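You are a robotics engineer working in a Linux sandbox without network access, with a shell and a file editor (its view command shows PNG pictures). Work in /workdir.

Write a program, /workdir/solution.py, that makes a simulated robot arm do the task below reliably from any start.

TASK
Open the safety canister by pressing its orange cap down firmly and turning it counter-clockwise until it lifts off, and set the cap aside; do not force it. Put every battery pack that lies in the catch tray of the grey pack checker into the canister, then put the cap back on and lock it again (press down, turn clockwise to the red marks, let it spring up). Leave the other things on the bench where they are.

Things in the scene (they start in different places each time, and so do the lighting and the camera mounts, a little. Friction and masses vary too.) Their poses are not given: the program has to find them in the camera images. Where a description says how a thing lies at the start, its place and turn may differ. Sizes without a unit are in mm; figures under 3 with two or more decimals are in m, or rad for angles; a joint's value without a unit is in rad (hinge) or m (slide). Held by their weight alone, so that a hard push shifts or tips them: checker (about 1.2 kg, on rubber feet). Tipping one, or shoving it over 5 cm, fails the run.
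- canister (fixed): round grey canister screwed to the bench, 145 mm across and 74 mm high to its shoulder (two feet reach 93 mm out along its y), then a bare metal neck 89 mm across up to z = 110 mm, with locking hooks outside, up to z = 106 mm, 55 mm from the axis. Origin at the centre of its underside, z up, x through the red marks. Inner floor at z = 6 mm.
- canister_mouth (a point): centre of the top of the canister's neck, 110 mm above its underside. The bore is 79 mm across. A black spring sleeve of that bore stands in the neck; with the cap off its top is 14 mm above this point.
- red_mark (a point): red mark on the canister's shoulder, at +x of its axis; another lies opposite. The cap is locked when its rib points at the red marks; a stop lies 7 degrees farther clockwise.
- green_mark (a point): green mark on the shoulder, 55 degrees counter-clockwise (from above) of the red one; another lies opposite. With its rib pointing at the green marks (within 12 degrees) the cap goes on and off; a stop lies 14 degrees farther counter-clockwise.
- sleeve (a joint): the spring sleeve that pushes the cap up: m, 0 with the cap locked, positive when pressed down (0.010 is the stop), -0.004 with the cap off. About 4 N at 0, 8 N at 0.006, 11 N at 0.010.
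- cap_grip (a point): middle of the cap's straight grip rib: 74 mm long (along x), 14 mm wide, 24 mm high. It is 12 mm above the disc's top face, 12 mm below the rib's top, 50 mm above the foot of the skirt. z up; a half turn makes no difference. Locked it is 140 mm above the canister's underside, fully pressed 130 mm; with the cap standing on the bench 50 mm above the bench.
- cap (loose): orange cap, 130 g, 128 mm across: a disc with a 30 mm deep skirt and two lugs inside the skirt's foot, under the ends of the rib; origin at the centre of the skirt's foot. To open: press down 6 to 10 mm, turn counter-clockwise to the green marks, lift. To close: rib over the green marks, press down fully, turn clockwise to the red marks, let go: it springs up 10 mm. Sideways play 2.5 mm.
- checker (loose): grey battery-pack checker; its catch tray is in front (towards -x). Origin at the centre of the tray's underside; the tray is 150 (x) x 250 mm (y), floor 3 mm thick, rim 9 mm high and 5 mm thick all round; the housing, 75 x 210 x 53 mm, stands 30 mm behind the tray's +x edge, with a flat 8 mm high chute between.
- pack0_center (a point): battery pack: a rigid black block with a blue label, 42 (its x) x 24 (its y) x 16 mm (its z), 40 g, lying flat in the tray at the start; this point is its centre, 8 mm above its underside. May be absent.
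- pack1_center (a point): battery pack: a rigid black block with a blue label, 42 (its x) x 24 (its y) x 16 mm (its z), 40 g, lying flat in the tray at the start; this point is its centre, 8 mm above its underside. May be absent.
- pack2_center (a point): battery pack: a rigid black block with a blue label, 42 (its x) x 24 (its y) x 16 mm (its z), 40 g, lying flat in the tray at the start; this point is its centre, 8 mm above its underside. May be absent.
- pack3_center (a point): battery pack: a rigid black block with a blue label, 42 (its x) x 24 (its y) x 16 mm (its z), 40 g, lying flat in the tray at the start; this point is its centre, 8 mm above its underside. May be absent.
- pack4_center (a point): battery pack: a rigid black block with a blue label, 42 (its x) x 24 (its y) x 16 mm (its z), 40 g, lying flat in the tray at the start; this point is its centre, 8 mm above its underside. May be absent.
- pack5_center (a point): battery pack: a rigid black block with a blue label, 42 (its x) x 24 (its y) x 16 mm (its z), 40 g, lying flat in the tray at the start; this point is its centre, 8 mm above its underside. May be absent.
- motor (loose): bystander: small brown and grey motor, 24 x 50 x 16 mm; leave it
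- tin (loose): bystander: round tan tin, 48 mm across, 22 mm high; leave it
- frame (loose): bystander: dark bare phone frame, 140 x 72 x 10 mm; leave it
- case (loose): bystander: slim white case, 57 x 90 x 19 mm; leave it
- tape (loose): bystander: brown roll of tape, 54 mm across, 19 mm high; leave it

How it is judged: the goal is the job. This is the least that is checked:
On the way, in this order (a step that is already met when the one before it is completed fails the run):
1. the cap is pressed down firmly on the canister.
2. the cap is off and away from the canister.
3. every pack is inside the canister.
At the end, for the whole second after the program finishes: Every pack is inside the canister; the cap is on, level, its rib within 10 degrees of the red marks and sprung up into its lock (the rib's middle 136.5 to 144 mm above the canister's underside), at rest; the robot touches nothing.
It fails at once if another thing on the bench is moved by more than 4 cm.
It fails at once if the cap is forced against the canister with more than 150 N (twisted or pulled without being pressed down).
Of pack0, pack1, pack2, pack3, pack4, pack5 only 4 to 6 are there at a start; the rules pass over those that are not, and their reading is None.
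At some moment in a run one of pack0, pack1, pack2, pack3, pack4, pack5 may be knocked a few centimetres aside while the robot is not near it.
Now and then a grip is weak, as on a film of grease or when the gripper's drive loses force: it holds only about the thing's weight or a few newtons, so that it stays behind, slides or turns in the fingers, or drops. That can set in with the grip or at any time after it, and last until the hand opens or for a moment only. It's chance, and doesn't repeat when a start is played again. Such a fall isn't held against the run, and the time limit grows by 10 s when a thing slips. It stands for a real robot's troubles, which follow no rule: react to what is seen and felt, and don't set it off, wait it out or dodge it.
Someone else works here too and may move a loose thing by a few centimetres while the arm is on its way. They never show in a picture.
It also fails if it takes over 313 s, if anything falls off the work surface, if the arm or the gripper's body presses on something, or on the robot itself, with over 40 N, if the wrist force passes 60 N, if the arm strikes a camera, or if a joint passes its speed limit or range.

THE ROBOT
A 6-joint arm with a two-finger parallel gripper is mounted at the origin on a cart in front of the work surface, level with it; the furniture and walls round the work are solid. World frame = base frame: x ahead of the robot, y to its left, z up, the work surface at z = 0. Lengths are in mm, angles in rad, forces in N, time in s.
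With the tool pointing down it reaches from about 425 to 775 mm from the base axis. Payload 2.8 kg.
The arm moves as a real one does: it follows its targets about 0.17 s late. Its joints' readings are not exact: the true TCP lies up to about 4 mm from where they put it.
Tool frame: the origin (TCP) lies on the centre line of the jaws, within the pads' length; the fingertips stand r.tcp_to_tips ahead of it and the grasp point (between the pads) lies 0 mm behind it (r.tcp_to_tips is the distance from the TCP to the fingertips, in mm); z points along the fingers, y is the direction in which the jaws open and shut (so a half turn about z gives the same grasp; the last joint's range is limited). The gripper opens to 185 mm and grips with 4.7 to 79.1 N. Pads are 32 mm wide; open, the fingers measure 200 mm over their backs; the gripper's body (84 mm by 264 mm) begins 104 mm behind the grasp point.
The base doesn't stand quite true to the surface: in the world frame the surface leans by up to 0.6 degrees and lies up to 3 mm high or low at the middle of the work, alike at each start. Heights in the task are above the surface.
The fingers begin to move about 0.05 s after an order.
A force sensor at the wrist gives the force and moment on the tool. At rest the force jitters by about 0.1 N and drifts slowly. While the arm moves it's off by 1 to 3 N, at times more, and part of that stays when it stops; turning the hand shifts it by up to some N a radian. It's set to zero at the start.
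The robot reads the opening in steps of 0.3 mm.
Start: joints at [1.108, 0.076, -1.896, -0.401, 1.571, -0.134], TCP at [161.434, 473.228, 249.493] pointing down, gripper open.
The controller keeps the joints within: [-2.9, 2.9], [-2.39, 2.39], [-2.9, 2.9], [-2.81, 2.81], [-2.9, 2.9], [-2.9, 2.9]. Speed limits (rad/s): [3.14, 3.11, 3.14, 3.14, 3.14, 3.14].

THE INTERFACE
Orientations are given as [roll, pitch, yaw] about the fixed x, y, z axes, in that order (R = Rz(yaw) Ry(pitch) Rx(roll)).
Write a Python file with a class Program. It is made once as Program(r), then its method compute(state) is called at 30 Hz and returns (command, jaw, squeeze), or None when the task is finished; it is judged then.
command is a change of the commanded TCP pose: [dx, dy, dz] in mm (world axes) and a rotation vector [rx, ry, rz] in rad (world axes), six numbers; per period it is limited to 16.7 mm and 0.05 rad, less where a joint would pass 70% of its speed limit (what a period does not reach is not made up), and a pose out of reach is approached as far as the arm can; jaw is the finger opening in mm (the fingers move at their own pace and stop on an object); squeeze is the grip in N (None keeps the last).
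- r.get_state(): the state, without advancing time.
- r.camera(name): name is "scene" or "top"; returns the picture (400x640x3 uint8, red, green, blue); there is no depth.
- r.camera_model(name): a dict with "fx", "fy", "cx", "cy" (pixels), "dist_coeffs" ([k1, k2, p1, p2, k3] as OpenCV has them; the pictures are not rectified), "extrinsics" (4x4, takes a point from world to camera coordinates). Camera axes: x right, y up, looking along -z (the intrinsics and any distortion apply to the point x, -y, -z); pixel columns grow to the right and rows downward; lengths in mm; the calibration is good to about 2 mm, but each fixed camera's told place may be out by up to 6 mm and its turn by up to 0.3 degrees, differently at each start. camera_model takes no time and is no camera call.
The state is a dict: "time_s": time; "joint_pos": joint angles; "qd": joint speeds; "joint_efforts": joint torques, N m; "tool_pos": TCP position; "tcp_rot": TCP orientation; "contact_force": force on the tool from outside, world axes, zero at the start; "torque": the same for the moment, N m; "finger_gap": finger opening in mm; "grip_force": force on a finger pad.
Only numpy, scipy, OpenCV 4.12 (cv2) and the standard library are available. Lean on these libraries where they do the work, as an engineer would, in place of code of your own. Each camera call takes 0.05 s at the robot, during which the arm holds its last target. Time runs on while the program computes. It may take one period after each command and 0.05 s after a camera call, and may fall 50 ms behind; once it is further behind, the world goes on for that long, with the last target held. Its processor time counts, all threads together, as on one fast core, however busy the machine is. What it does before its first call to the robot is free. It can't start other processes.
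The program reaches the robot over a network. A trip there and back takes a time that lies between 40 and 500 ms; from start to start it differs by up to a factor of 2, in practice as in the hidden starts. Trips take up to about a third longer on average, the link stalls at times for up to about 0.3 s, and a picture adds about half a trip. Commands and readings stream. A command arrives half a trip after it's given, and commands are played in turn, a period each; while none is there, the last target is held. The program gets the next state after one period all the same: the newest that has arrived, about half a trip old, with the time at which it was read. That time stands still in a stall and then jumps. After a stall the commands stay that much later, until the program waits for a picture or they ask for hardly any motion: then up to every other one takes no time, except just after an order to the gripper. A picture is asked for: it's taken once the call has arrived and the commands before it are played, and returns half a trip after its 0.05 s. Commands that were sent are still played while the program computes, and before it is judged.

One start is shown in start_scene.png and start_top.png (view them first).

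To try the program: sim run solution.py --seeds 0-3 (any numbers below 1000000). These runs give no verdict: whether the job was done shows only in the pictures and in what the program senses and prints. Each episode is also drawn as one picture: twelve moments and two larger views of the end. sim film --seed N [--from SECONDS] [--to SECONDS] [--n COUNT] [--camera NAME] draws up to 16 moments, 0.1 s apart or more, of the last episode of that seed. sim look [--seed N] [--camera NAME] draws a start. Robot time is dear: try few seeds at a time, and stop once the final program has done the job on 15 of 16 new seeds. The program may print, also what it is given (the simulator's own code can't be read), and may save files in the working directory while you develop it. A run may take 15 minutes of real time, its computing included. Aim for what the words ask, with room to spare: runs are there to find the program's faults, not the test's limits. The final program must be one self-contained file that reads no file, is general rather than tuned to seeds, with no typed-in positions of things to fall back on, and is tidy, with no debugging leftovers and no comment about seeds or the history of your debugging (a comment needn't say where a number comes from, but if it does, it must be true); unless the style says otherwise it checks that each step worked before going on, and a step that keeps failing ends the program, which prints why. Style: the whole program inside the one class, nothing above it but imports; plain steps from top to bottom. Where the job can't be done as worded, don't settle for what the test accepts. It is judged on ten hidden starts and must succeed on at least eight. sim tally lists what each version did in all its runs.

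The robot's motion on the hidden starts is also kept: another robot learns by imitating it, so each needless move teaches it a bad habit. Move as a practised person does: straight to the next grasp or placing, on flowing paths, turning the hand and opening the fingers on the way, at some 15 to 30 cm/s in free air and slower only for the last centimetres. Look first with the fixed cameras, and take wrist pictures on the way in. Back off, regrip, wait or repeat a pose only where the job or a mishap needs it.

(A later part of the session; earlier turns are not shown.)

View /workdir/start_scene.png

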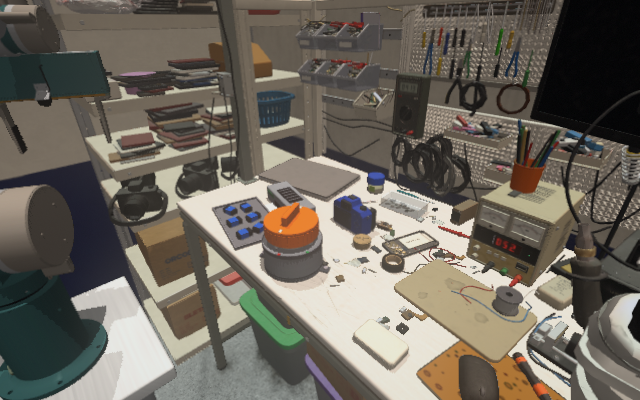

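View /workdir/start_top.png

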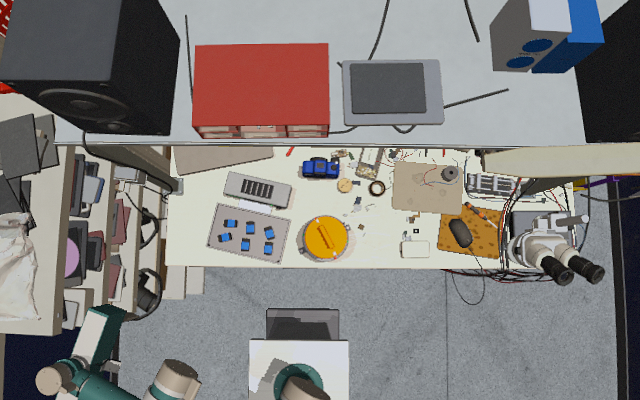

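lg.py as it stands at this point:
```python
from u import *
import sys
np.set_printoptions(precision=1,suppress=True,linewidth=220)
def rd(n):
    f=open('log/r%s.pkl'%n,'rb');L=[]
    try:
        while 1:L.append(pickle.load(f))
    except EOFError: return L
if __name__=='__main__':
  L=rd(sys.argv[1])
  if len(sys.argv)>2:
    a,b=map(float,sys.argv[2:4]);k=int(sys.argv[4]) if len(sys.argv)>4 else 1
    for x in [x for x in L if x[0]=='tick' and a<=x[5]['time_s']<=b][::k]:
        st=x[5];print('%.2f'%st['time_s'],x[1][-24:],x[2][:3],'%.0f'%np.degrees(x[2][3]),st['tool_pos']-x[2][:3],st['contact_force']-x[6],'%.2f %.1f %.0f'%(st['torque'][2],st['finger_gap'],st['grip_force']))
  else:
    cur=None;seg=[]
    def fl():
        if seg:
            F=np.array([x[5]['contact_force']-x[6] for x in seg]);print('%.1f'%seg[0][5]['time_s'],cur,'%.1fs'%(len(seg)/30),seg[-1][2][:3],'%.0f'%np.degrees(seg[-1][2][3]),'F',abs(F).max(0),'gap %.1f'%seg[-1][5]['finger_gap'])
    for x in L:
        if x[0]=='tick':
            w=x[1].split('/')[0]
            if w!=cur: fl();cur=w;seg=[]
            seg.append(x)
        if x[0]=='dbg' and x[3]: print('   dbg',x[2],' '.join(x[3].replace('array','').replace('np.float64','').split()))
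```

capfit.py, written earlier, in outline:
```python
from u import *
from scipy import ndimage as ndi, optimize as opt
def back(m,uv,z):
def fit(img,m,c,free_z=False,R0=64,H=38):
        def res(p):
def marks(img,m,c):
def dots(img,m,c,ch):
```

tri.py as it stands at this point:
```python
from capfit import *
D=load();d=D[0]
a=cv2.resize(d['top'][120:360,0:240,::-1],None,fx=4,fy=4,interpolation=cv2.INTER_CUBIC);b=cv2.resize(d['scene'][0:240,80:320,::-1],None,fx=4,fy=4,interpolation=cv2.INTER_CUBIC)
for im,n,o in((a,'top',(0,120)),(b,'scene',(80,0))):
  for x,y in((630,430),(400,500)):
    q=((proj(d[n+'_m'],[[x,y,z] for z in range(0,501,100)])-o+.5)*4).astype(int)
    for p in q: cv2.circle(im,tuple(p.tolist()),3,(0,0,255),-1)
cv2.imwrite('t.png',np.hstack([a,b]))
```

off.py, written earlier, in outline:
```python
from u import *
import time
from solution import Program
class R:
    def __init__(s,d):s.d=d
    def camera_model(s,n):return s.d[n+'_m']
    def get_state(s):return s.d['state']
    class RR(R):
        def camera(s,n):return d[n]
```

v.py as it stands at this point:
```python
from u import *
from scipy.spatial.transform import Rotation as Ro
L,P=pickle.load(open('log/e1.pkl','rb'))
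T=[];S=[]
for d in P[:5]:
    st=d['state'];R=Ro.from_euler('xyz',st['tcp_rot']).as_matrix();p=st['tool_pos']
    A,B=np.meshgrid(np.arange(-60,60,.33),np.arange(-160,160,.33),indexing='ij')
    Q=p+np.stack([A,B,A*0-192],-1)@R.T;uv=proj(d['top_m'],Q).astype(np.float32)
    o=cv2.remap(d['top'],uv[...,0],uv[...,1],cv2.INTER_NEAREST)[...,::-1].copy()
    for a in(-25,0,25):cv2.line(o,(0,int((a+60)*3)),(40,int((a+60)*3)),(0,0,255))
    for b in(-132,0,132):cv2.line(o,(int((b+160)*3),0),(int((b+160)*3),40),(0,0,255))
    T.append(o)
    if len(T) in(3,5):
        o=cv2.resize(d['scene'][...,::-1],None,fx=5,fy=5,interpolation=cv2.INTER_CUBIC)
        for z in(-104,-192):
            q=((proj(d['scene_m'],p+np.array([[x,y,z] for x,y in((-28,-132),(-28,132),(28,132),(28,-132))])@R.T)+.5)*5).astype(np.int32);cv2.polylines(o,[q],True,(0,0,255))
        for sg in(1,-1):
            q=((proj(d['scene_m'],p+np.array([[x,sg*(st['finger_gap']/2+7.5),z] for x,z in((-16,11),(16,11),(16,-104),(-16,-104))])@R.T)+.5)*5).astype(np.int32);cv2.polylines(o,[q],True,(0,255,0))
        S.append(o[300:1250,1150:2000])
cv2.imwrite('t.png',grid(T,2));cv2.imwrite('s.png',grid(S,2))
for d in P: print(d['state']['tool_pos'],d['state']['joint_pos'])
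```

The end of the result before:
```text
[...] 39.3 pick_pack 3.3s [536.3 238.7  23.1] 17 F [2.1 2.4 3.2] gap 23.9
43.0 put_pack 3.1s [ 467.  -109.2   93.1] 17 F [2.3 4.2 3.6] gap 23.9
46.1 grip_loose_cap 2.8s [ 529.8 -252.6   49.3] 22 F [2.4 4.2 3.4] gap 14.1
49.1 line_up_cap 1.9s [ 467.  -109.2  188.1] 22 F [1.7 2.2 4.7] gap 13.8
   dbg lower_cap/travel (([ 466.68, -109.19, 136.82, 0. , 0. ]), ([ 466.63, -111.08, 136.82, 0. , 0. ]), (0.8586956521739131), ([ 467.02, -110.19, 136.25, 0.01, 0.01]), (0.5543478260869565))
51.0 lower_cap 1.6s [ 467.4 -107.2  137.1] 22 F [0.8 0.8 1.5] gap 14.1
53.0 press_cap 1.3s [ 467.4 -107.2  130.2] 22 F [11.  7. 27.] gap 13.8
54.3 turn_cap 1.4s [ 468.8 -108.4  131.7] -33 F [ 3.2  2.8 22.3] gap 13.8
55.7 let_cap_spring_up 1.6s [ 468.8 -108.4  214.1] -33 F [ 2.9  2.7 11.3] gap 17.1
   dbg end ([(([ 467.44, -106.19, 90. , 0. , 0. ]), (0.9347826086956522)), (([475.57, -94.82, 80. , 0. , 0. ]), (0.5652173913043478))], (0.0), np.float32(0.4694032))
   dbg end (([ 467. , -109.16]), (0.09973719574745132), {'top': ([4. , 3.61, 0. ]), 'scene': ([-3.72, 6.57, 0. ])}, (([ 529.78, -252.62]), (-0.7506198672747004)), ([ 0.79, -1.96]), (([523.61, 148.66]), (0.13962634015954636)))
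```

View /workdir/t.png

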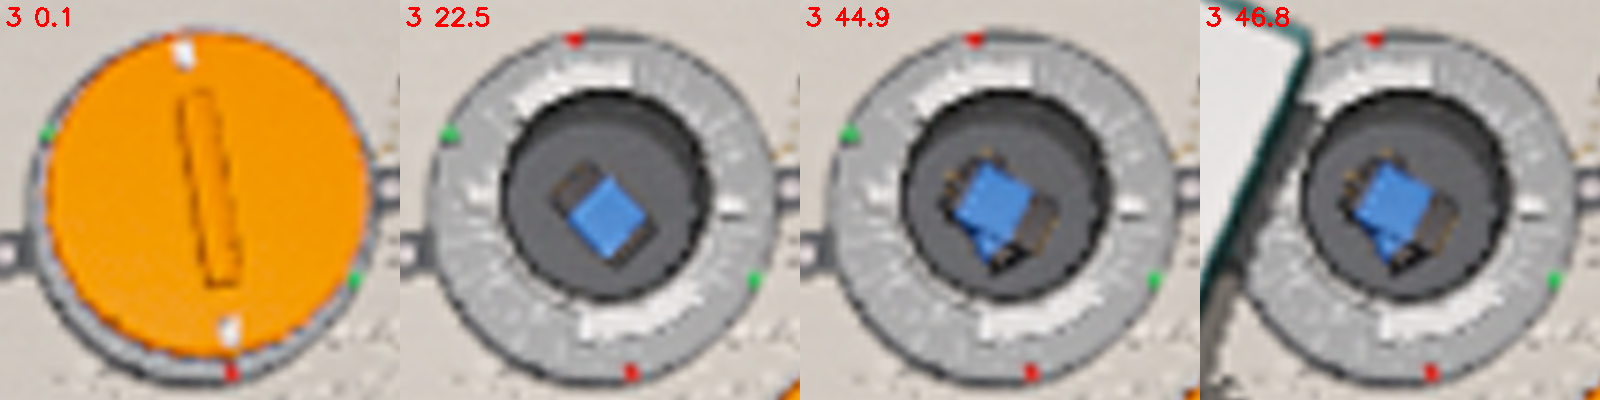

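```bash
cd /workdir; python3 lg.py 1 22.3 24 2; python3 lg.py 1 5.7 7.6 2; echo; python3 lg.py 1 12.4 13.6 2; echo; python3 lg.py 0 3.3 4.9 2; echo;python3 lg.py 0 9.6 11.2 2; echo; python3 lg.py 0 41 44.2 4; sim film --seed 1 --from 22.9 --to 23.1 --n 2 --camera top
```

View /workdir/pics/film_48_1.png

```text
22.32 set_cap_aside/travel [502.4 196.4 196.6] 91 [ -1.1 -79.3  -0.5] [ 3.3  0.1 -3.2] -0.02 13.8 20
22.38 set_cap_aside/travel [502.5 215.  196.6] 91 [ -1.2 -81.7  -0.6] [ 2.5  0.4 -3.3] -0.02 13.8 20
22.45 set_cap_aside/travel [502.5 233.6 196.6] 91 [ -1.2 -79.4  -0.6] [ 3.2  1.  -3.1] -0.01 13.8 20
22.52 set_cap_aside/travel [502.5 252.2 196.6] 91 [ -1.2 -79.5  -0.6] [ 2.5  0.4 -3. ] -0.02 13.8 20
22.58 set_cap_aside/travel [502.6 270.8 196.6] 91 [ -1.2 -79.5  -0.6] [ 4.2  1.9 -2.4] -0.01 13.8 20
22.65 set_cap_aside/travel [502.6 289.3 195.7] 91 [ -1.3 -79.6   0.3] [ 2.2  0.1 -2.3] -0.01 13.8 20
22.72 set_cap_aside/travel [502.6 307.6 192.3] 91 [ -1.3 -79.3   3.7] [ 2.5 -0.2 -2.9] -0.01 13.8 20
22.78 set_cap_aside/travel [502.6 324.8 185.4] 91 [ -1.3 -78.   10.6] [ 2.6  1.5 -2.8] -0.02 13.8 20
22.85 set_cap_aside/travel [502.7 339.8 174.5] 91 [ -1.2 -74.3  21.4] [ 3.2  1.7 -3. ] -0.01 13.8 20
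22.92 set_cap_aside/travel [502.7 351.  159.8] 91 [ -0.8 -66.9  35.3] [ 3.4  1.4 -2.4] -0.01 13.8 20
22.98 set_cap_aside/travel [502.7 358.1 142.6] 91 [ -0.7 -55.9  49.4] [ 4.   1.8 -0.1] -0.02 13.8 20
23.05 set_cap_aside/travel [502.7 361.7 124.4] 91 [ -1.5 -42.9  60.7] [ 2.8  2.  -3. ] -0.02 13.8 20
5.71 press_cap/creep [ 501.7 -170.6  125.8] 36 [-0.  -0.2  2.8] [-7.   3.4 13. ] 0.00 15.1 8
5.78 press_cap [ 501.7 -170.6  129.6] 36 [ 0.9 -0.6 -1. ] [-7.3  3.4 18.9] 0.02 15.4 11
5.84 press_cap/wait [ 501.7 -170.6  129.6] 36 [ 1.4 -0.9 -1. ] [-8.   3.6 22. ] 0.01 15.4 12
5.92 press_cap/wait [ 501.7 -170.6  129.6] 36 [ 1.9 -1.2 -1. ] [-9.3  4.2 26.5] 0.00 15.4 18
5.98 press_cap/wait [ 501.7 -170.6  129.6] 36 [ 2.2 -1.4 -0.9] [ 0.8 -1.5 19. ] -0.06 13.8 56
6.04 turn_cap [ 501.7 -170.6  129.7] 36 [ 2.2 -1.4 -1. ] [ 0.8 -1.2 19. ] -0.06 13.8 56
6.12 turn_cap [ 501.7 -170.6  129.8] 37 [ 2.1 -1.4 -1.1] [ 3.3 -3.1 18. ] -0.10 14.1 43
6.18 turn_cap [ 501.7 -170.6  129.8] 39 [ 1.9 -1.5 -1.1] [ 5.1 -5.1 15.3] -0.06 14.1 17
6.25 turn_cap [ 501.7 -170.7  129.8] 42 [ 1.7 -1.5 -1.2] [ 4.5 -4.5 15.7] -0.10 14.1 15
6.32 turn_cap [ 501.7 -170.7  129.9] 45 [ 1.5 -1.5 -1.2] [ 3.7 -4.4 15.7] -0.15 14.4 14
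6.38 turn_cap [ 501.7 -170.7  129.9] 49 [ 1.4 -1.5 -1.3] [ 3.  -4.6 16.3] -0.18 14.8 14
6.45 turn_cap [ 501.8 -170.6  130. ] 53 [ 1.3 -1.5 -1.3] [ 3.7 -4.6 16.3] -0.18 15.7 14
6.52 turn_cap [ 501.8 -170.6  130. ] 57 [ 1.3 -1.5 -1.4] [ 3.5 -4.7 16.7] -0.19 17.1 14
6.58 turn_cap [ 501.8 -170.6  130.1] 61 [ 1.3 -1.5 -1.4] [ 3.5 -4.4 17.2] -0.20 18.4 14
6.65 turn_cap [ 501.8 -170.6  130.1] 65 [ 1.2 -1.5 -1.4] [ 4.  -4.5 17. ] -0.20 20.3 14
6.72 turn_cap [ 501.8 -170.6  130.2] 70 [ 1.2 -1.5 -1.5] [ 3.7 -4.9 17.4] -0.21 22.6 14
6.78 turn_cap [ 501.8 -170.6  130.3] 74 [ 1.1 -1.5 -1.5] [ 3.9 -3.1 17. ] -0.21 25.3 14
6.85 turn_cap [ 501.8 -170.6  130.3] 78 [ 1.1 -1.4 -1.6] [ 4.6 -2.6 17.1] -0.24 28.2 14
6.92 turn_cap [ 501.8 -170.6  130.4] 81 [ 1.  -1.4 -1.6] [ 4.1 -2.  17.7] -0.22 31.5 14
6.97 turn_cap [ 501.8 -170.6  130.5] 85 [ 1.  -1.4 -1.7] [ 4.3 -1.3 18.5] -0.24 34.4 14
7.05 turn_cap [ 501.8 -170.6  130.6] 87 [ 0.9 -1.3 -1.8] [ 5.4 -0.9 18.4] -0.26 38.7 14
7.12 turn_cap [ 501.8 -170.6  130.7] 89 [ 0.9 -1.3 -1.9] [ 4.2  1.  19.7] -0.25 42.6 14
7.18 turn_cap [ 501.8 -170.6  130.8] 91 [ 0.8 -1.2 -2. ] [ 4.   1.2 19.1] -0.27 46.2 14
7.25 turn_cap [ 501.8 -170.6  130.9] 91 [ 0.7 -1.2 -2.1] [ 4.3  1.5 19.6] -0.26 49.5 14
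7.32 turn_cap [ 501.8 -170.6  131. ] 91 [ 0.6 -1.1 -2.2] [ 4.2  1.8 20. ] -0.28 51.8 14
7.38 turn_cap [ 501.8 -170.6  131.1] 91 [ 0.5 -1.1 -2.3] [ 4.1  2.4 19.6] -0.27 52.8 14
7.45 recover/wait [ 501.8 -170.6  131.2] 91 [ 0.4 -1.  -2.4] [ 4.7  2.8 19.2] -0.28 53.1 14
7.52 recover/wait [ 501.8 -170.6  131.2] 91 [ 0.3 -1.  -2.4] [ 4.4  2.7 18.4] -0.27 53.1 13
7.58 recover/wait [ 501.8 -170.6  131.2] 91 [ 0.2 -1.  -2.4] [ 3.8  2.  17.4] -0.24 52.8 13

12.42 press_cap/wait [ 501.7 -170.6  129.6] 44 [ 1.9 -0.9 -1. ] [-9.1  2.3 23.8] 0.02 15.1 14
12.48 press_cap/wait [ 501.7 -170.6  129.6] 44 [ 2.6 -1.2 -1. ] [-10.    2.9  27.8] -0.01 15.1 15
12.54 press_cap/wait [ 501.7 -170.6  129.6] 44 [ 2.7 -1.2 -1. ] [-2.7  1.1 23.6] -0.02 13.8 56
12.62 turn_cap [ 501.7 -170.6  129.7] 44 [ 2.6 -1.2 -1.1] [ 1.  -0.5 20.8] -0.03 13.8 55
12.68 turn_cap [ 501.7 -170.6  129.8] 45 [ 2.4 -1.1 -1. ] [ 6.6 -3.3 15.5] -0.04 13.8 54
12.75 turn_cap [ 501.8 -170.7  129.8] 48 [ 2.  -1.  -1.1] [ 5.2 -6.6 13.4] 0.01 14.1 18
12.82 turn_cap [ 501.8 -170.7  129.8] 51 [ 1.8 -0.8 -1.2] [ 2.2 -4.1 16.5] -0.00 14.8 10
12.88 turn_cap [ 501.8 -170.7  129.9] 54 [ 1.5 -0.7 -1.3] [ 0.8 -2.7 17.2] -0.02 15.7 10
12.95 turn_cap [ 501.8 -170.7  130. ] 58 [ 1.4 -0.7 -1.3] [ 0.7 -2.3 17.8] -0.03 16.4 10
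13.02 turn_cap [ 501.8 -170.7  130. ] 62 [ 1.4 -0.6 -1.4] [ 0.4 -2.9 17.9] -0.02 17.7 10
13.08 turn_cap [ 501.8 -170.7  130.1] 66 [ 1.3 -0.6 -1.5] [ 0.8 -1.7 17.7] -0.02 19.0 10
13.14 turn_cap [ 501.8 -170.7  130.2] 70 [ 1.3 -0.6 -1.5] [ 1.3 -1.5 18.4] -0.02 20.7 10
13.22 turn_cap [ 501.8 -170.7  130.3] 75 [ 1.2 -0.6 -1.6] [ 2.5 -2.4 18.5] -0.03 23.3 10
13.28 turn_cap [ 501.8 -170.6  130.4] 79 [ 1.2 -0.6 -1.7] [ 2.5 -1.4 17.8] -0.04 25.9 10
13.35 turn_cap [ 501.8 -170.6  130.4] 82 [ 1.2 -0.6 -1.7] [ 2.8 -2.  16.3] -0.03 28.5 9
13.42 turn_cap [ 501.8 -170.6  130.5] 85 [ 1.1 -0.6 -1.7] [ 2.5 -2.  16.1] -0.03 31.8 9
13.48 turn_cap [ 501.8 -170.6  130.5] 88 [ 1.1 -0.6 -1.8] [ 2.6 -1.9 16.2] -0.05 35.4 9
13.54 turn_cap [ 501.8 -170.6  130.6] 90 [ 1.1 -0.6 -1.8] [ 3.1 -1.2 16.1] -0.04 38.4 9

3.30 reach_seated_cap/travel [538.   57.  195.2] -27 [-44.4  46.    6.4] [ 6.  -8.7 -0.5] -0.08 52.2 0
3.37 reach_seated_cap/travel [548.3  45.6 193.7] -30 [-44.4  46.1   6.5] [ 5.7 -9.5 -0.3] -0.09 52.2 0
3.42 reach_seated_cap/travel [558.5  34.3 192.2] -33 [-45.5  47.5   6.8] [ 5.1 -9.   0.4] -0.11 52.2 0
3.50 reach_seated_cap/travel [568.3  23.5 189.7] -35 [-43.2  45.6   8.1] [ 6.3 -8.8 -0.9] -0.09 52.2 0
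3.56 reach_seated_cap/travel [575.3  15.8 183.3] -37 [-40.6  43.4  13.9] [  6.2 -10.9  -0.7] -0.11 52.2 0
3.62 reach_seated_cap/travel [579.5  11.2 173.3] -38 [-34.   36.7  22.8] [  4.9 -10.3  -1.2] -0.11 52.2 0
3.70 reach_seated_cap/travel [581.    9.5 163.8] -38 [-23.9  25.9  30.4] [  6.  -11.2   1.2] -0.12 52.2 0
3.77 reach_seated_cap/travel [581.2   9.2 158.3] -38 [-16.1  16.5  31.8] [  5.8 -11.7   0.8] -0.12 52.2 0
3.83 reach_seated_cap/travel [581.3   9.2 156. ] -38 [-9.6  9.1 27.4] [  6.6 -11.9   1.3] -0.11 52.2 0
3.90 /calibrate/settle/arrive [581.3   9.2 156. ] -38 [-5.4  4.3 19.1] [  5.3 -12.   -1.9] -0.12 52.2 0
3.96 /calibrate/settle/arrive [581.3   9.2 156. ] -38 [-2.3  1.9 13.6] [  5.6 -11.1  -0.5] -0.11 52.2 0
4.03 /calibrate/settle/arrive [581.3   9.2 156. ] -38 [-0.7  0.7  7.8] [  5.  -11.   -0.3] -0.12 52.2 0
4.09 /calibrate/settle/arrive [581.3   9.2 156. ] -38 [-0.5  0.5  4.8] [  5.1 -11.1  -0.7] -0.11 52.2 0
4.17 /calibrate/settle/arrive [581.3   9.2 156. ] -38 [-0.2  0.5  3.1] [  4.9 -11.1  -0.4] -0.11 52.2 0
4.23 /calibrate/settle/arrive [581.3   9.2 156. ] -38 [0.2 0.5 2.7] [  5.2 -11.1  -0. ] -0.11 52.2 0
4.29 /calibrate/settle/arrive [581.3   9.2 156. ] -38 [0.4 0.5 2.5] [  5.1 -10.9  -0.1] -0.12 52.2 0
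4.52 reach_seated_cap/travel [581.1   8.8 156.8] -38 [0.6 0.8 0.7] [ 0.  -0.1  0. ] -0.11 52.2 0
4.58 reach_seated_cap/travel [579.9   7.2 153.6] -38 [1.8 2.4 3.8] [ 0.2 -0.1  0.2] -0.12 52.2 0
4.65 reach_seated_cap/travel [578.7   5.6 150.3] -38 [2.9 4.1 6.7] [ 0.2 -0.   0.3] -0.13 52.2 0
4.72 reach_seated_cap/travel [577.5   4.  147.1] -38 [3.9 5.4 9.1] [0.1 0.2 0.8] -0.12 52.2 0
4.78 press_cap/creep [577.    3.4 145.2] -38 [3.7 5.  9.2] [-0.  -0.1  0.5] -0.12 52.2 0
4.84 press_cap/creep [577.    3.4 143.5] -38 [2.6 3.8 8.3] [ 0.1 -0.   0.5] -0.12 52.2 0

9.62 set_cap_aside/travel [443.3 -98.3  56.3] 16 [-0.2 -0.  14.2] [ 1.1  6.7 -1.7] -0.06 13.8 26
9.68 set_cap_aside/travel [443.3 -98.3  54. ] 16 [ 0.2 -0.2 13.1] [ 0.6  6.5 -1.1] -0.06 13.8 26
9.75 set_cap_aside/creep [443.3 -98.3  54. ] 16 [ 1.  -0.5 10.8] [ 0.5  6.3 -0.5] -0.05 13.8 26
9.82 set_cap_aside/creep [443.3 -98.3  54. ] 16 [ 1.2 -0.5  7.8] [ 0.8  6.8 -0.6] -0.05 13.8 26
9.88 set_cap_aside/creep [443.3 -98.3  53.2] 16 [ 0.8 -0.4  5.5] [ 0.3  6.8 -0.7] -0.06 13.8 26
9.95 set_cap_aside/creep [443.3 -98.3  52.4] 16 [ 0.  -0.1  2.6] [ 0.2  6.9 -1.5] -0.04 13.8 26
10.01 set_cap_aside/creep [443.3 -98.3  51.6] 16 [-0.3  0.   1.8] [-0.1  6.9 -1.7] -0.05 13.8 26
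10.08 set_cap_aside/creep [443.3 -98.3  50.8] 16 [-0.1 -0.   1.9] [ 0.5  7.1 -0.9] -0.06 13.8 26
10.14 set_cap_aside/creep [443.3 -98.3  50. ] 16 [ 0.1 -0.1  2.2] [ 0.6  7.1 -0.8] -0.05 13.8 26
10.22 set_cap_aside/creep [443.3 -98.3  49.2] 16 [ 0.1 -0.1  2.2] [ 0.2  6.7 -0.8] -0.06 13.8 26
10.28 set_cap_aside/creep [443.3 -98.3  48.4] 16 [ 0.  -0.1  2.1] [ 0.5  6.5 -0.8] -0.06 13.8 26
10.35 set_cap_aside/creep [443.3 -98.3  47.6] 16 [-0.1 -0.1  2. ] [-0.4  6.   1.5] -0.04 13.8 26
10.42 set_cap_aside/wait [443.3 -98.3  50.4] 16 [ 0.5 -0.4 -1. ] [-3.3  8.1 13.2] -0.02 14.1 28
10.47 set_cap_aside/wait [443.3 -98.3  50.4] 16 [ 1.2 -0.6 -1. ] [-4.8  8.9 19.6] -0.04 14.1 29
10.70 pick_pack/travel [443.3 -98.3  52.4] 16 [ 1.7 -1.4 -3. ] [ 3.7  3.  14.6] -0.05 16.7 9
10.77 pick_pack/travel [443.3 -98.3  58.4] 16 [ 1.7 -1.4 -8.9] [ 2.5  3.8 11.2] -0.05 17.1 7
10.83 pick_pack/travel [443.3 -98.3  68.4] 16 [  1.5  -1.3 -18.9] [ 3.6  4.8 10.4] -0.06 17.1 7
10.90 pick_pack/travel [443.4 -97.6  82.3] 15 [  0.1  -1.5 -32.8] [2.7 5.8 3.7] -0.05 17.1 6
10.96 pick_pack/travel [444.1 -92.8  95.4] 15 [ -3.4  -5.2 -45.3] [ 1.2  6.7 -1.5] -0.05 17.1 0
11.03 pick_pack/travel [445.5 -84.  103.6] 15 [ -7.4 -13.1 -48.5] [ 0.2  6.4 -1.5] -0.06 17.1 0
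11.09 pick_pack/travel [447.7 -70.2 107.7] 14 [ -9.8 -26.8 -44.2] [ 0.3  5.8 -1.4] -0.05 17.1 0
11.17 pick_pack/travel [450.5 -52.4 108. ] 14 [-10.8 -43.5 -30.2] [-0.9  5.9  0.1] -0.06 17.1 0

41.03 grip_loose_cap/travel [577.    3.4  89.2] -93 [  0.    0.1 -13.1] [-0.7 -0.4  1.1] -0.14 30.2 0
41.17 grip_loose_cap/travel [577.    3.4 113.2] -93 [ -0.6  -0.  -37.1] [ 0.2 -0.5  0.5] -0.14 30.8 0
41.29 grip_loose_cap/travel [577.    3.4 138.2] -93 [ -4.6   0.4 -55.2] [-0.7 -0.6 -0.8] -0.12 31.2 0
41.43 grip_loose_cap/travel [574.5   1.4 161. ] -91 [ -0.6   2.2 -53.6] [ 0.2 -0.3 -0.4] -0.13 31.2 0
41.57 grip_loose_cap/travel [567.7  -3.7 169.9] -85 [  6.7   7.1 -37.4] [-0.  -1.2  1.3] -0.14 31.2 0
41.70 grip_loose_cap/travel [558.6 -10.7 170. ] -78 [ 13.9  11.6 -15.6] [ 0.6 -0.8  1.7] -0.14 31.2 0
41.83 grip_loose_cap/travel [547.6 -19.  170. ] -69 [21.4 14.9 -3.4] [ 0.3 -0.9  1.8] -0.16 31.2 0
41.97 grip_loose_cap/travel [536.6 -27.4 170. ] -60 [22.5 16.4 -2.2] [ 1.5 -0.7  0.4] -0.14 31.2 0
42.10 grip_loose_cap/travel [525.7 -35.8 170. ] -51 [21.5 16.8 -3.2] [1.9 0.7 0.8] -0.14 40.0 0
42.23 grip_loose_cap/travel [514.7 -44.2 170. ] -42 [21.7 16.8 -3. ] [4.1 1.7 1.6] -0.13 47.6 0
42.37 grip_loose_cap/travel [503.7 -52.6 170. ] -33 [21.7 16.8 -2.9] [4.6 1.9 0.7] -0.13 47.9 0
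42.50 grip_loose_cap/travel [492.7 -61.  170. ] -24 [21.7 16.8 -2.9] [4.4 1.9 0.9] -0.12 47.9 0
42.63 grip_loose_cap/travel [481.7 -69.3 170. ] -16 [21.7 16.8 -2.8] [6.1 3.2 1.3] -0.11 47.9 0
42.77 grip_loose_cap/travel [470.7 -77.7 170. ] -7 [21.7 16.8 -2.8] [6.3 4.8 0.3] -0.10 47.9 0
42.90 grip_loose_cap/travel [459.7 -86.1 170. ] 2 [21.7 16.8 -2.7] [ 6.3  7.  -0. ] -0.09 47.9 0
43.02 grip_loose_cap/travel [449.4 -93.9 168. ] 11 [21.6 16.8 -0.7] [6.4 7.5 1.1] -0.08 47.9 0
43.17 grip_loose_cap/travel [444.1 -98.  151. ] 15 [15.3 11.9 16.4] [6.6 9.4 0.8] -0.07 47.9 0
43.30 grip_loose_cap/travel [443.4 -98.5 122. ] 16 [ 7.7  4.9 42.5] [5.9 7.7 1.4] -0.05 47.9 0
43.43 grip_loose_cap/travel [443.4 -98.5 106.4] 16 [ 4.2  0.2 44. ] [5.6 8.8 2.4] -0.05 47.9 0
43.71 grip_loose_cap/travel [443.4 -98.5 102.5] 16 [-1.   0.2  4.5] [ 0. -0. -1.] -0.05 47.9 0
43.84 grip_loose_cap/travel [443.4 -98.5  87.5] 16 [ 0.  -0.2 16.8] [-0.4  0.1  0.5] -0.04 47.9 0
43.88 grip_loose_cap/travel [443.4 -98.5  68.4] 16 [ 0.4 -0.4 35.8] [ 0.1 -0.1  0.7] -0.05 47.9 0
44.11 grip_loose_cap/travel [443.4 -98.5  59.3] 16 [-0.  -0.2 30.5] [-0.4  0.2 -0.5] -0.05 47.9 0
picture: /workdir/pics/part_2_1.png
```

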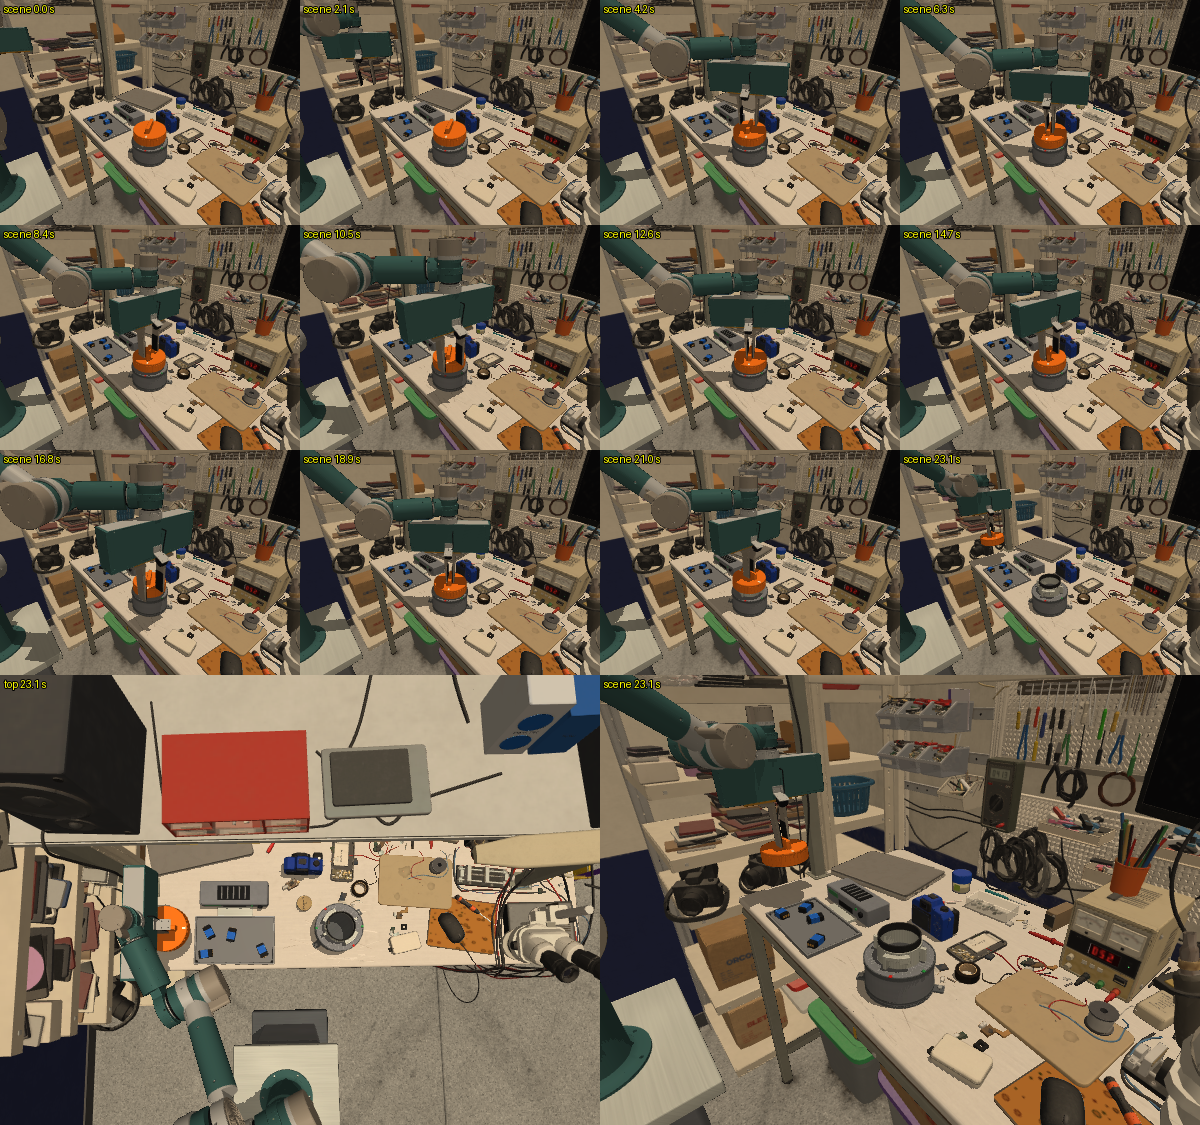

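```bash
cd /workdir; cat > tri.py <<'E'
from capfit import *
np.set_printoptions(precision=0,suppress=True)
D=load();d=D[0]
top=np.array([(320,70),(330,140),(400,178),(500,205),(600,245),(680,300),(660,330)])/4-.5+[0,120]
sc=(np.array([(1520,0),(1560,170),(1590,330),(1603,480),(1595,650)])-[960,0])/4-.5+[80,0]
scd=np.c_[np.interp(np.linspace(0,4,200),range(5),sc[:,0]),np.interp(np.linspace(0,4,200),range(5),sc[:,1])]
for t in top:
    P=np.array([back(d['top_m'],t,z)[0] for z in range(-50,800,5)]);uv=proj(d['scene_m'],P)
    e=np.linalg.norm(uv[:,None]-scd,axis=2).min(1);print(P[e.argmin()],e.min().round(1))
a=cv2.resize(d['top'][120:260,40:220,::-1],None,fx=6,fy=6,interpolation=cv2.INTER_CUBIC);b=cv2.resize(d['scene'][0:210,150:330,::-1],None,fx=4,fy=4,interpolation=cv2.INTER_CUBIC)
cv2.imwrite('t.png',np.hstack([a,b]))
E
python3 tri.py
```

View /workdir/t.png

View /workdir/pics/part_2_1.png

```text
[751. 592. 310.] 4.5
[770. 722.  55.] 0.4
[735. 654.  65.] 0.2
[679. 501. 215.] 0.1
[624. 376. 345.] 0.2
[607. 359. 235.] 0.1
[610. 427.  75.] 0.2
```

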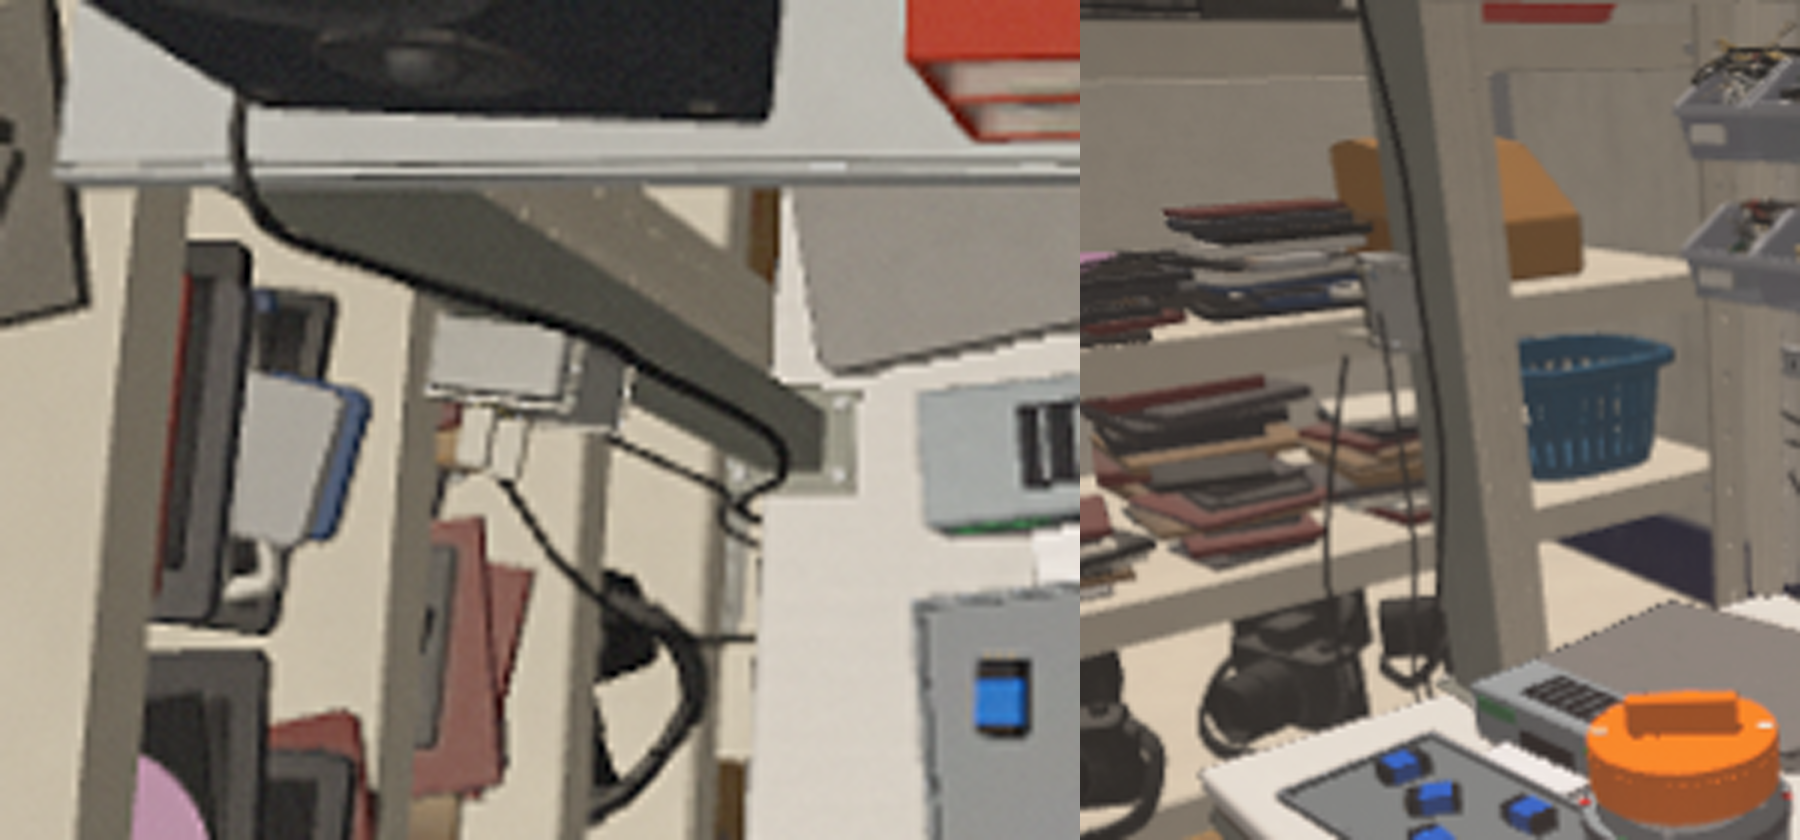

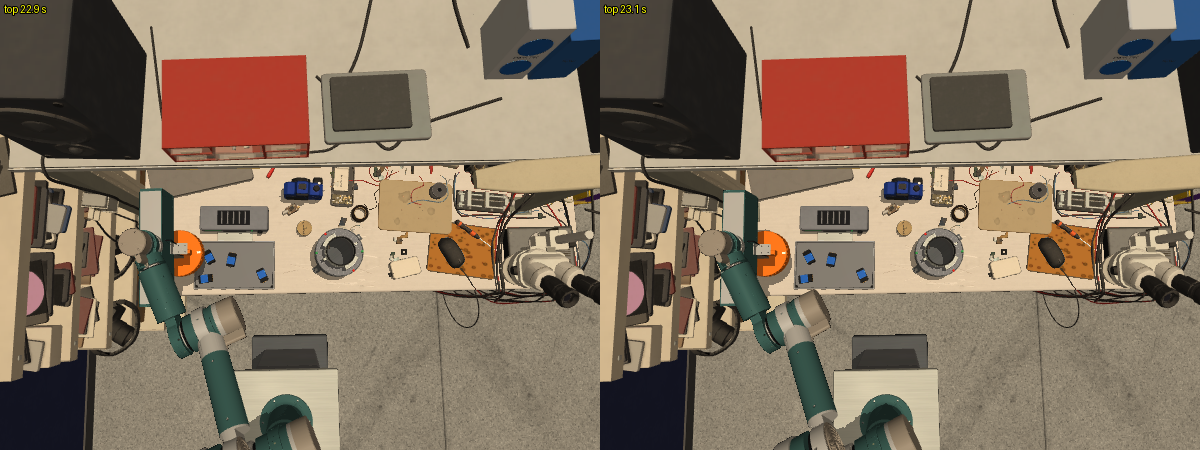

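```bash
cd /workdir; cat > tri.py <<'E'
from capfit import *
np.set_printoptions(precision=0,suppress=True)
D=load();d=D[0]
def tri(top,sc):
  top=np.array(top)/6-.5+[40,120];sc=(np.array(sc)-[1080,0])/4-.5+[150,0];n=len(sc)
  scd=np.c_[np.interp(np.linspace(0,n-1,200),range(n),sc[:,0]),np.interp(np.linspace(0,n-1,200),range(n),sc[:,1])]
  for t in top:
    Z=np.arange(-150,900,4);P=np.array([back(d['top_m'],t,z)[0] for z in Z]);uv=proj(d['scene_m'],P)
    e=np.linalg.norm(uv[:,None]-scd,axis=2).min(1);print(t,[(P[i],e[i].round(1)) for i in range(1,len(Z)-1) if e[i]<=e[i-1] and e[i]<e[i+1] and e[i]<2.5])
  print()
tri([(290,240),(400,275),(520,310),(620,350),(700,395),(770,435),(785,465),(745,505)],[(1362,0),(1385,90),(1415,200),(1435,330),(1442,450),(1440,590),(1450,670)])
tri([(505,485),(550,550),(610,600),(690,635),(750,638)],[(1345,357),(1333,450),(1327,560),(1335,610),(1345,655)])
tri([(612,440),(670,465),(725,490),(740,520)],[(1380,315),(1400,430),(1413,560),(1418,660)])
tri([(430,385),(565,405),(620,425)],[(1362,258),(1378,345),(1412,350)])
tri([(460,465),(520,475)],[(1338,335),(1360,335)])
E
python3 tri.py; cat > v.py <<'E'
from off import *
A=[]
for k,d in enumerate(load()):
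    class RR(R):
        def camera(s,n):return d[n]
    p=Program(RR(d));p.look_at_bench()
    for a in p.packs:
        if a['xy'][1]>270:A.append([k,*a['xy'],np.degrees(p.half_turn(a['yaw']))])
A=np.array(A);A=A[np.argsort(-A[:,2])]
for a in A:
    c=a[1:3]+np.array([[30,132],[-30,132],[30,-132],[-30,-132]])@p.axes(np.radians(a[3]));c=c[np.argsort(-c[:,1])[:2]];print(a,c.ravel())
E
python3 v.py
```

```text
[ 88. 160.] [(array([770., 738., -14.]), np.float64(0.3)), (array([765., 727.,   6.]), np.float64(0.1)), (array([762., 720.,  18.]), np.float64(0.3)), (array([760., 716.,  26.]), np.float64(0.5)), (array([757., 710.,  38.]), np.float64(0.8)), (array([623., 421., 570.]), np.float64(2.4))]
[106. 165.] [(array([724., 617.,  94.]), np.float64(0.6)), (array([721., 611., 106.]), np.float64(0.2)), (array([718., 605., 118.]), np.float64(0.3)), (array([714., 597., 134.]), np.float64(0.8)), (array([611., 383., 566.]), np.float64(0.3))]
[126. 171.] [(array([677., 495., 218.]), np.float64(0.2)), (array([614., 369., 502.]), np.float64(0.0))]
[143. 178.] [(array([647., 424., 270.]), np.float64(0.5)), (array([644., 419., 282.]), np.float64(0.1)), (array([641., 413., 298.]), np.float64(0.3)), (array([629., 390., 354.]), np.float64(1.5)), (array([626., 384., 370.]), np.float64(1.5)), (array([624., 379., 382.]), np.float64(1.5)), (array([621., 374., 394.]), np.float64(1.5)), (array([619., 369., 406.]), np.float64(1.5)), (array([616., 364., 418.]), np.float64(1.5)), (array([614., 361., 426.]), np.float64(1.5)), (array([605., 344., 470.]), np.float64(0.1)), (array([603., 339., 482.]), np.float64(0.5))]
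[156. 185.] [(array([627., 387., 266.]), np.float64(0.4)), (array([624., 381., 282.]), np.float64(0.1)), (array([622., 377., 294.]), np.float64(0.4)), (array([619., 372., 306.]), np.float64(0.7)), (array([610., 355., 354.]), np.float64(1.9)), (array([608., 350., 366.]), np.float64(1.9)), (array([606., 346., 378.]), np.float64(1.9)), (array([604., 342., 390.]), np.float64(1.9)), (array([602., 339., 398.]), np.float64(1.9)), (array([600., 334., 410.]), np.float64(1.9)), (array([598., 331., 418.]), np.float64(1.9)), (array([597., 328., 426.]), np.float64(1.9)), (array([595., 325., 434.]), np.float64(1.9)), (array([586., 308., 482.]), np.float64(0.1))]
[168. 192.] [(array([609., 355., 262.]), np.float64(0.2)), (array([607., 351., 274.]), np.float64(0.2)), (array([605., 347., 286.]), np.float64(0.5)), (array([592., 321., 362.]), np.float64(2.3)), (array([590., 317., 374.]), np.float64(2.3)), (array([589., 315., 382.]), np.float64(2.3)), (array([587., 311., 394.]), np.float64(2.3)), (array([585., 308., 402.]), np.float64(2.3)), (array([584., 305., 410.]), np.float64(2.3)), (array([582., 303., 418.]), np.float64(2.3)), (array([581., 300., 426.]), np.float64(2.3)), (array([580., 297., 434.]), np.float64(2.3)), (array([569., 277., 494.]), np.float64(0.4))]
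[170. 197.] [(array([605., 366., 206.]), np.float64(0.1)), (array([549., 252., 550.]), np.float64(0.1))]
[164. 204.] []

[124. 200.] [(array([579., 455., 310.]), np.float64(0.2))]
[131. 211.] [(array([560., 462., 242.]), np.float64(0.2))]
[141. 220.] [(array([558., 511.,  46.]), np.float64(0.9)), (array([542., 452., 194.]), np.float64(0.2))]
[154. 225.] [(array([538., 459.,  66.]), np.float64(0.8)), (array([525., 407., 206.]), np.float64(0.1))]
[164. 226.] [(array([517., 357., 270.]), np.float64(0.1))]

[142. 193.] [(array([612., 439., 234.]), np.float64(0.1)), (array([609., 433., 250.]), np.float64(0.2)), (array([606., 426., 266.]), np.float64(0.2)), (array([605., 423., 274.]), np.float64(0.2)), (array([603., 418., 286.]), np.float64(0.1)), (array([602., 415., 294.]), np.float64(0.0)), (array([600., 410., 306.]), np.float64(0.1)), (array([598., 406., 318.]), np.float64(0.1)), (array([595., 401., 330.]), np.float64(0.3)), (array([592., 393., 350.]), np.float64(0.4))]
[151. 197.] [(array([596., 402., 258.]), np.float64(0.2)), (array([594., 397., 270.]), np.float64(0.2)), (array([593., 393., 282.]), np.float64(0.2)), (array([591., 388., 294.]), np.float64(0.3)), (array([589., 384., 306.]), np.float64(0.4))]
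[160. 201.] [(array([583., 372., 270.]), np.float64(0.4))]
[163. 206.] [(array([593., 421., 106.]), np.float64(0.1)), (array([592., 418., 114.]), np.float64(0.1)), (array([556., 331., 366.]), np.float64(1.7))]

[111. 184.] [(array([607., 452., 394.]), np.float64(1.1))]
[134. 187.] [(array([611., 424., 326.]), np.float64(0.2))]
[143. 190.] [(array([602., 398., 330.]), np.float64(0.2))]

[116. 197.] [(array([584., 465., 334.]), np.float64(0.5))]
[126. 199.] [(array([579., 436., 338.]), np.float64(0.4))]

[ 21.  469.4 351.1 -88.2] [600.4 385.3 336.5 377. ]
[ 10.  511.9 331.9 -18.6] [525.6 466.5 582.4 447.4]
[ 21.  534.8 331.7   1.3] [561.8 464.4 501.8 463. ]
[ 32.  480.5 325.1  -8.8] [471.1 460.1 530.4 450.9]
[ 39.  440.8 324.7   2.1] [465.9 457.8 405.9 455.5]
[  6.  497.5 323.6  20.1] [480.2 457.8 423.9 437.2]
[ 39.  497.9 322.6 -14. ] [500.8 457.9 559.  443.3]
[ 20.  502.4 322.3  90. ] [370.5 352.4 634.5 352.3]
[ 16.  466.6 319.9  -0. ] [436.6 451.9 496.6 451.9]
[  6.  437.8 314.6  15.4] [431.8 449.9 373.9 434. ]
[ 31.  527.3 310.8  53. ] [439.8 414.2 403.8 366.2]
[  0.  510.5 309.   -0.6] [481.9 441.3 541.9 440.7]
[ 29.  503.1 303.9  -5. ] [484.7 438.  544.4 432.8]
[ 17.  520.4 302.5 -87.9] [651.2 337.3 387.4 327.6]
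[ 17.  453.8 296.6   3.5] [475.7 430.2 415.8 426.6]
[ 38.  507.9 295.8  17.6] [496.7 430.7 439.5 412.6]
[ 29.  442.5 294.9  -4.2] [422.2 428.7 482.1 424.3]
[ 37.  518.7 293.8 -65.2] [625.9 376.4 651.1 322. ]
[  8.  461.1 288.7 -30. ] [501.2 418.  553.2 387.9]
[ 22.  460.1 286.6 -88.7] [591.4 319.7 327.5 313.5]
[ 22.  515.4 284.7  15.2] [509.7 419.9 451.8 404.2]
[ 14.  503.7 282.5  -5.7] [487.1 416.8 546.8 410.8]
[  7.  462.1 280.6 -10. ] [455.5 415.8 514.6 405.4]
[  7.  511.1 280.6   5. ] [529.5 414.7 469.7 409.4]
[ 21.  526.  277.8  -5.3] [508.4 412.  568.1 406.4]
[ 19.  510.7 275.1 -20.5] [529.  409.2 585.2 388.2]
[ 31.  454.  274.6  75.8] [333.4 336.1 318.7 277.9]
[ 27.  458.8 274.   -1.2] [431.7 406.6 491.7 405.3]
[ 36.  487.7 272.4  46.7] [412.3 384.8 371.1 341.2]
[ 13.  445.7 272.3  19.5] [429.9 406.7 373.3 386.7]
[ 15.  452.9 272.  -23.6] [478.2 405.  533.2 381. ]
[ 12.  504.3 271.1  -5.5] [487.1 405.4 546.9 399.6]
```

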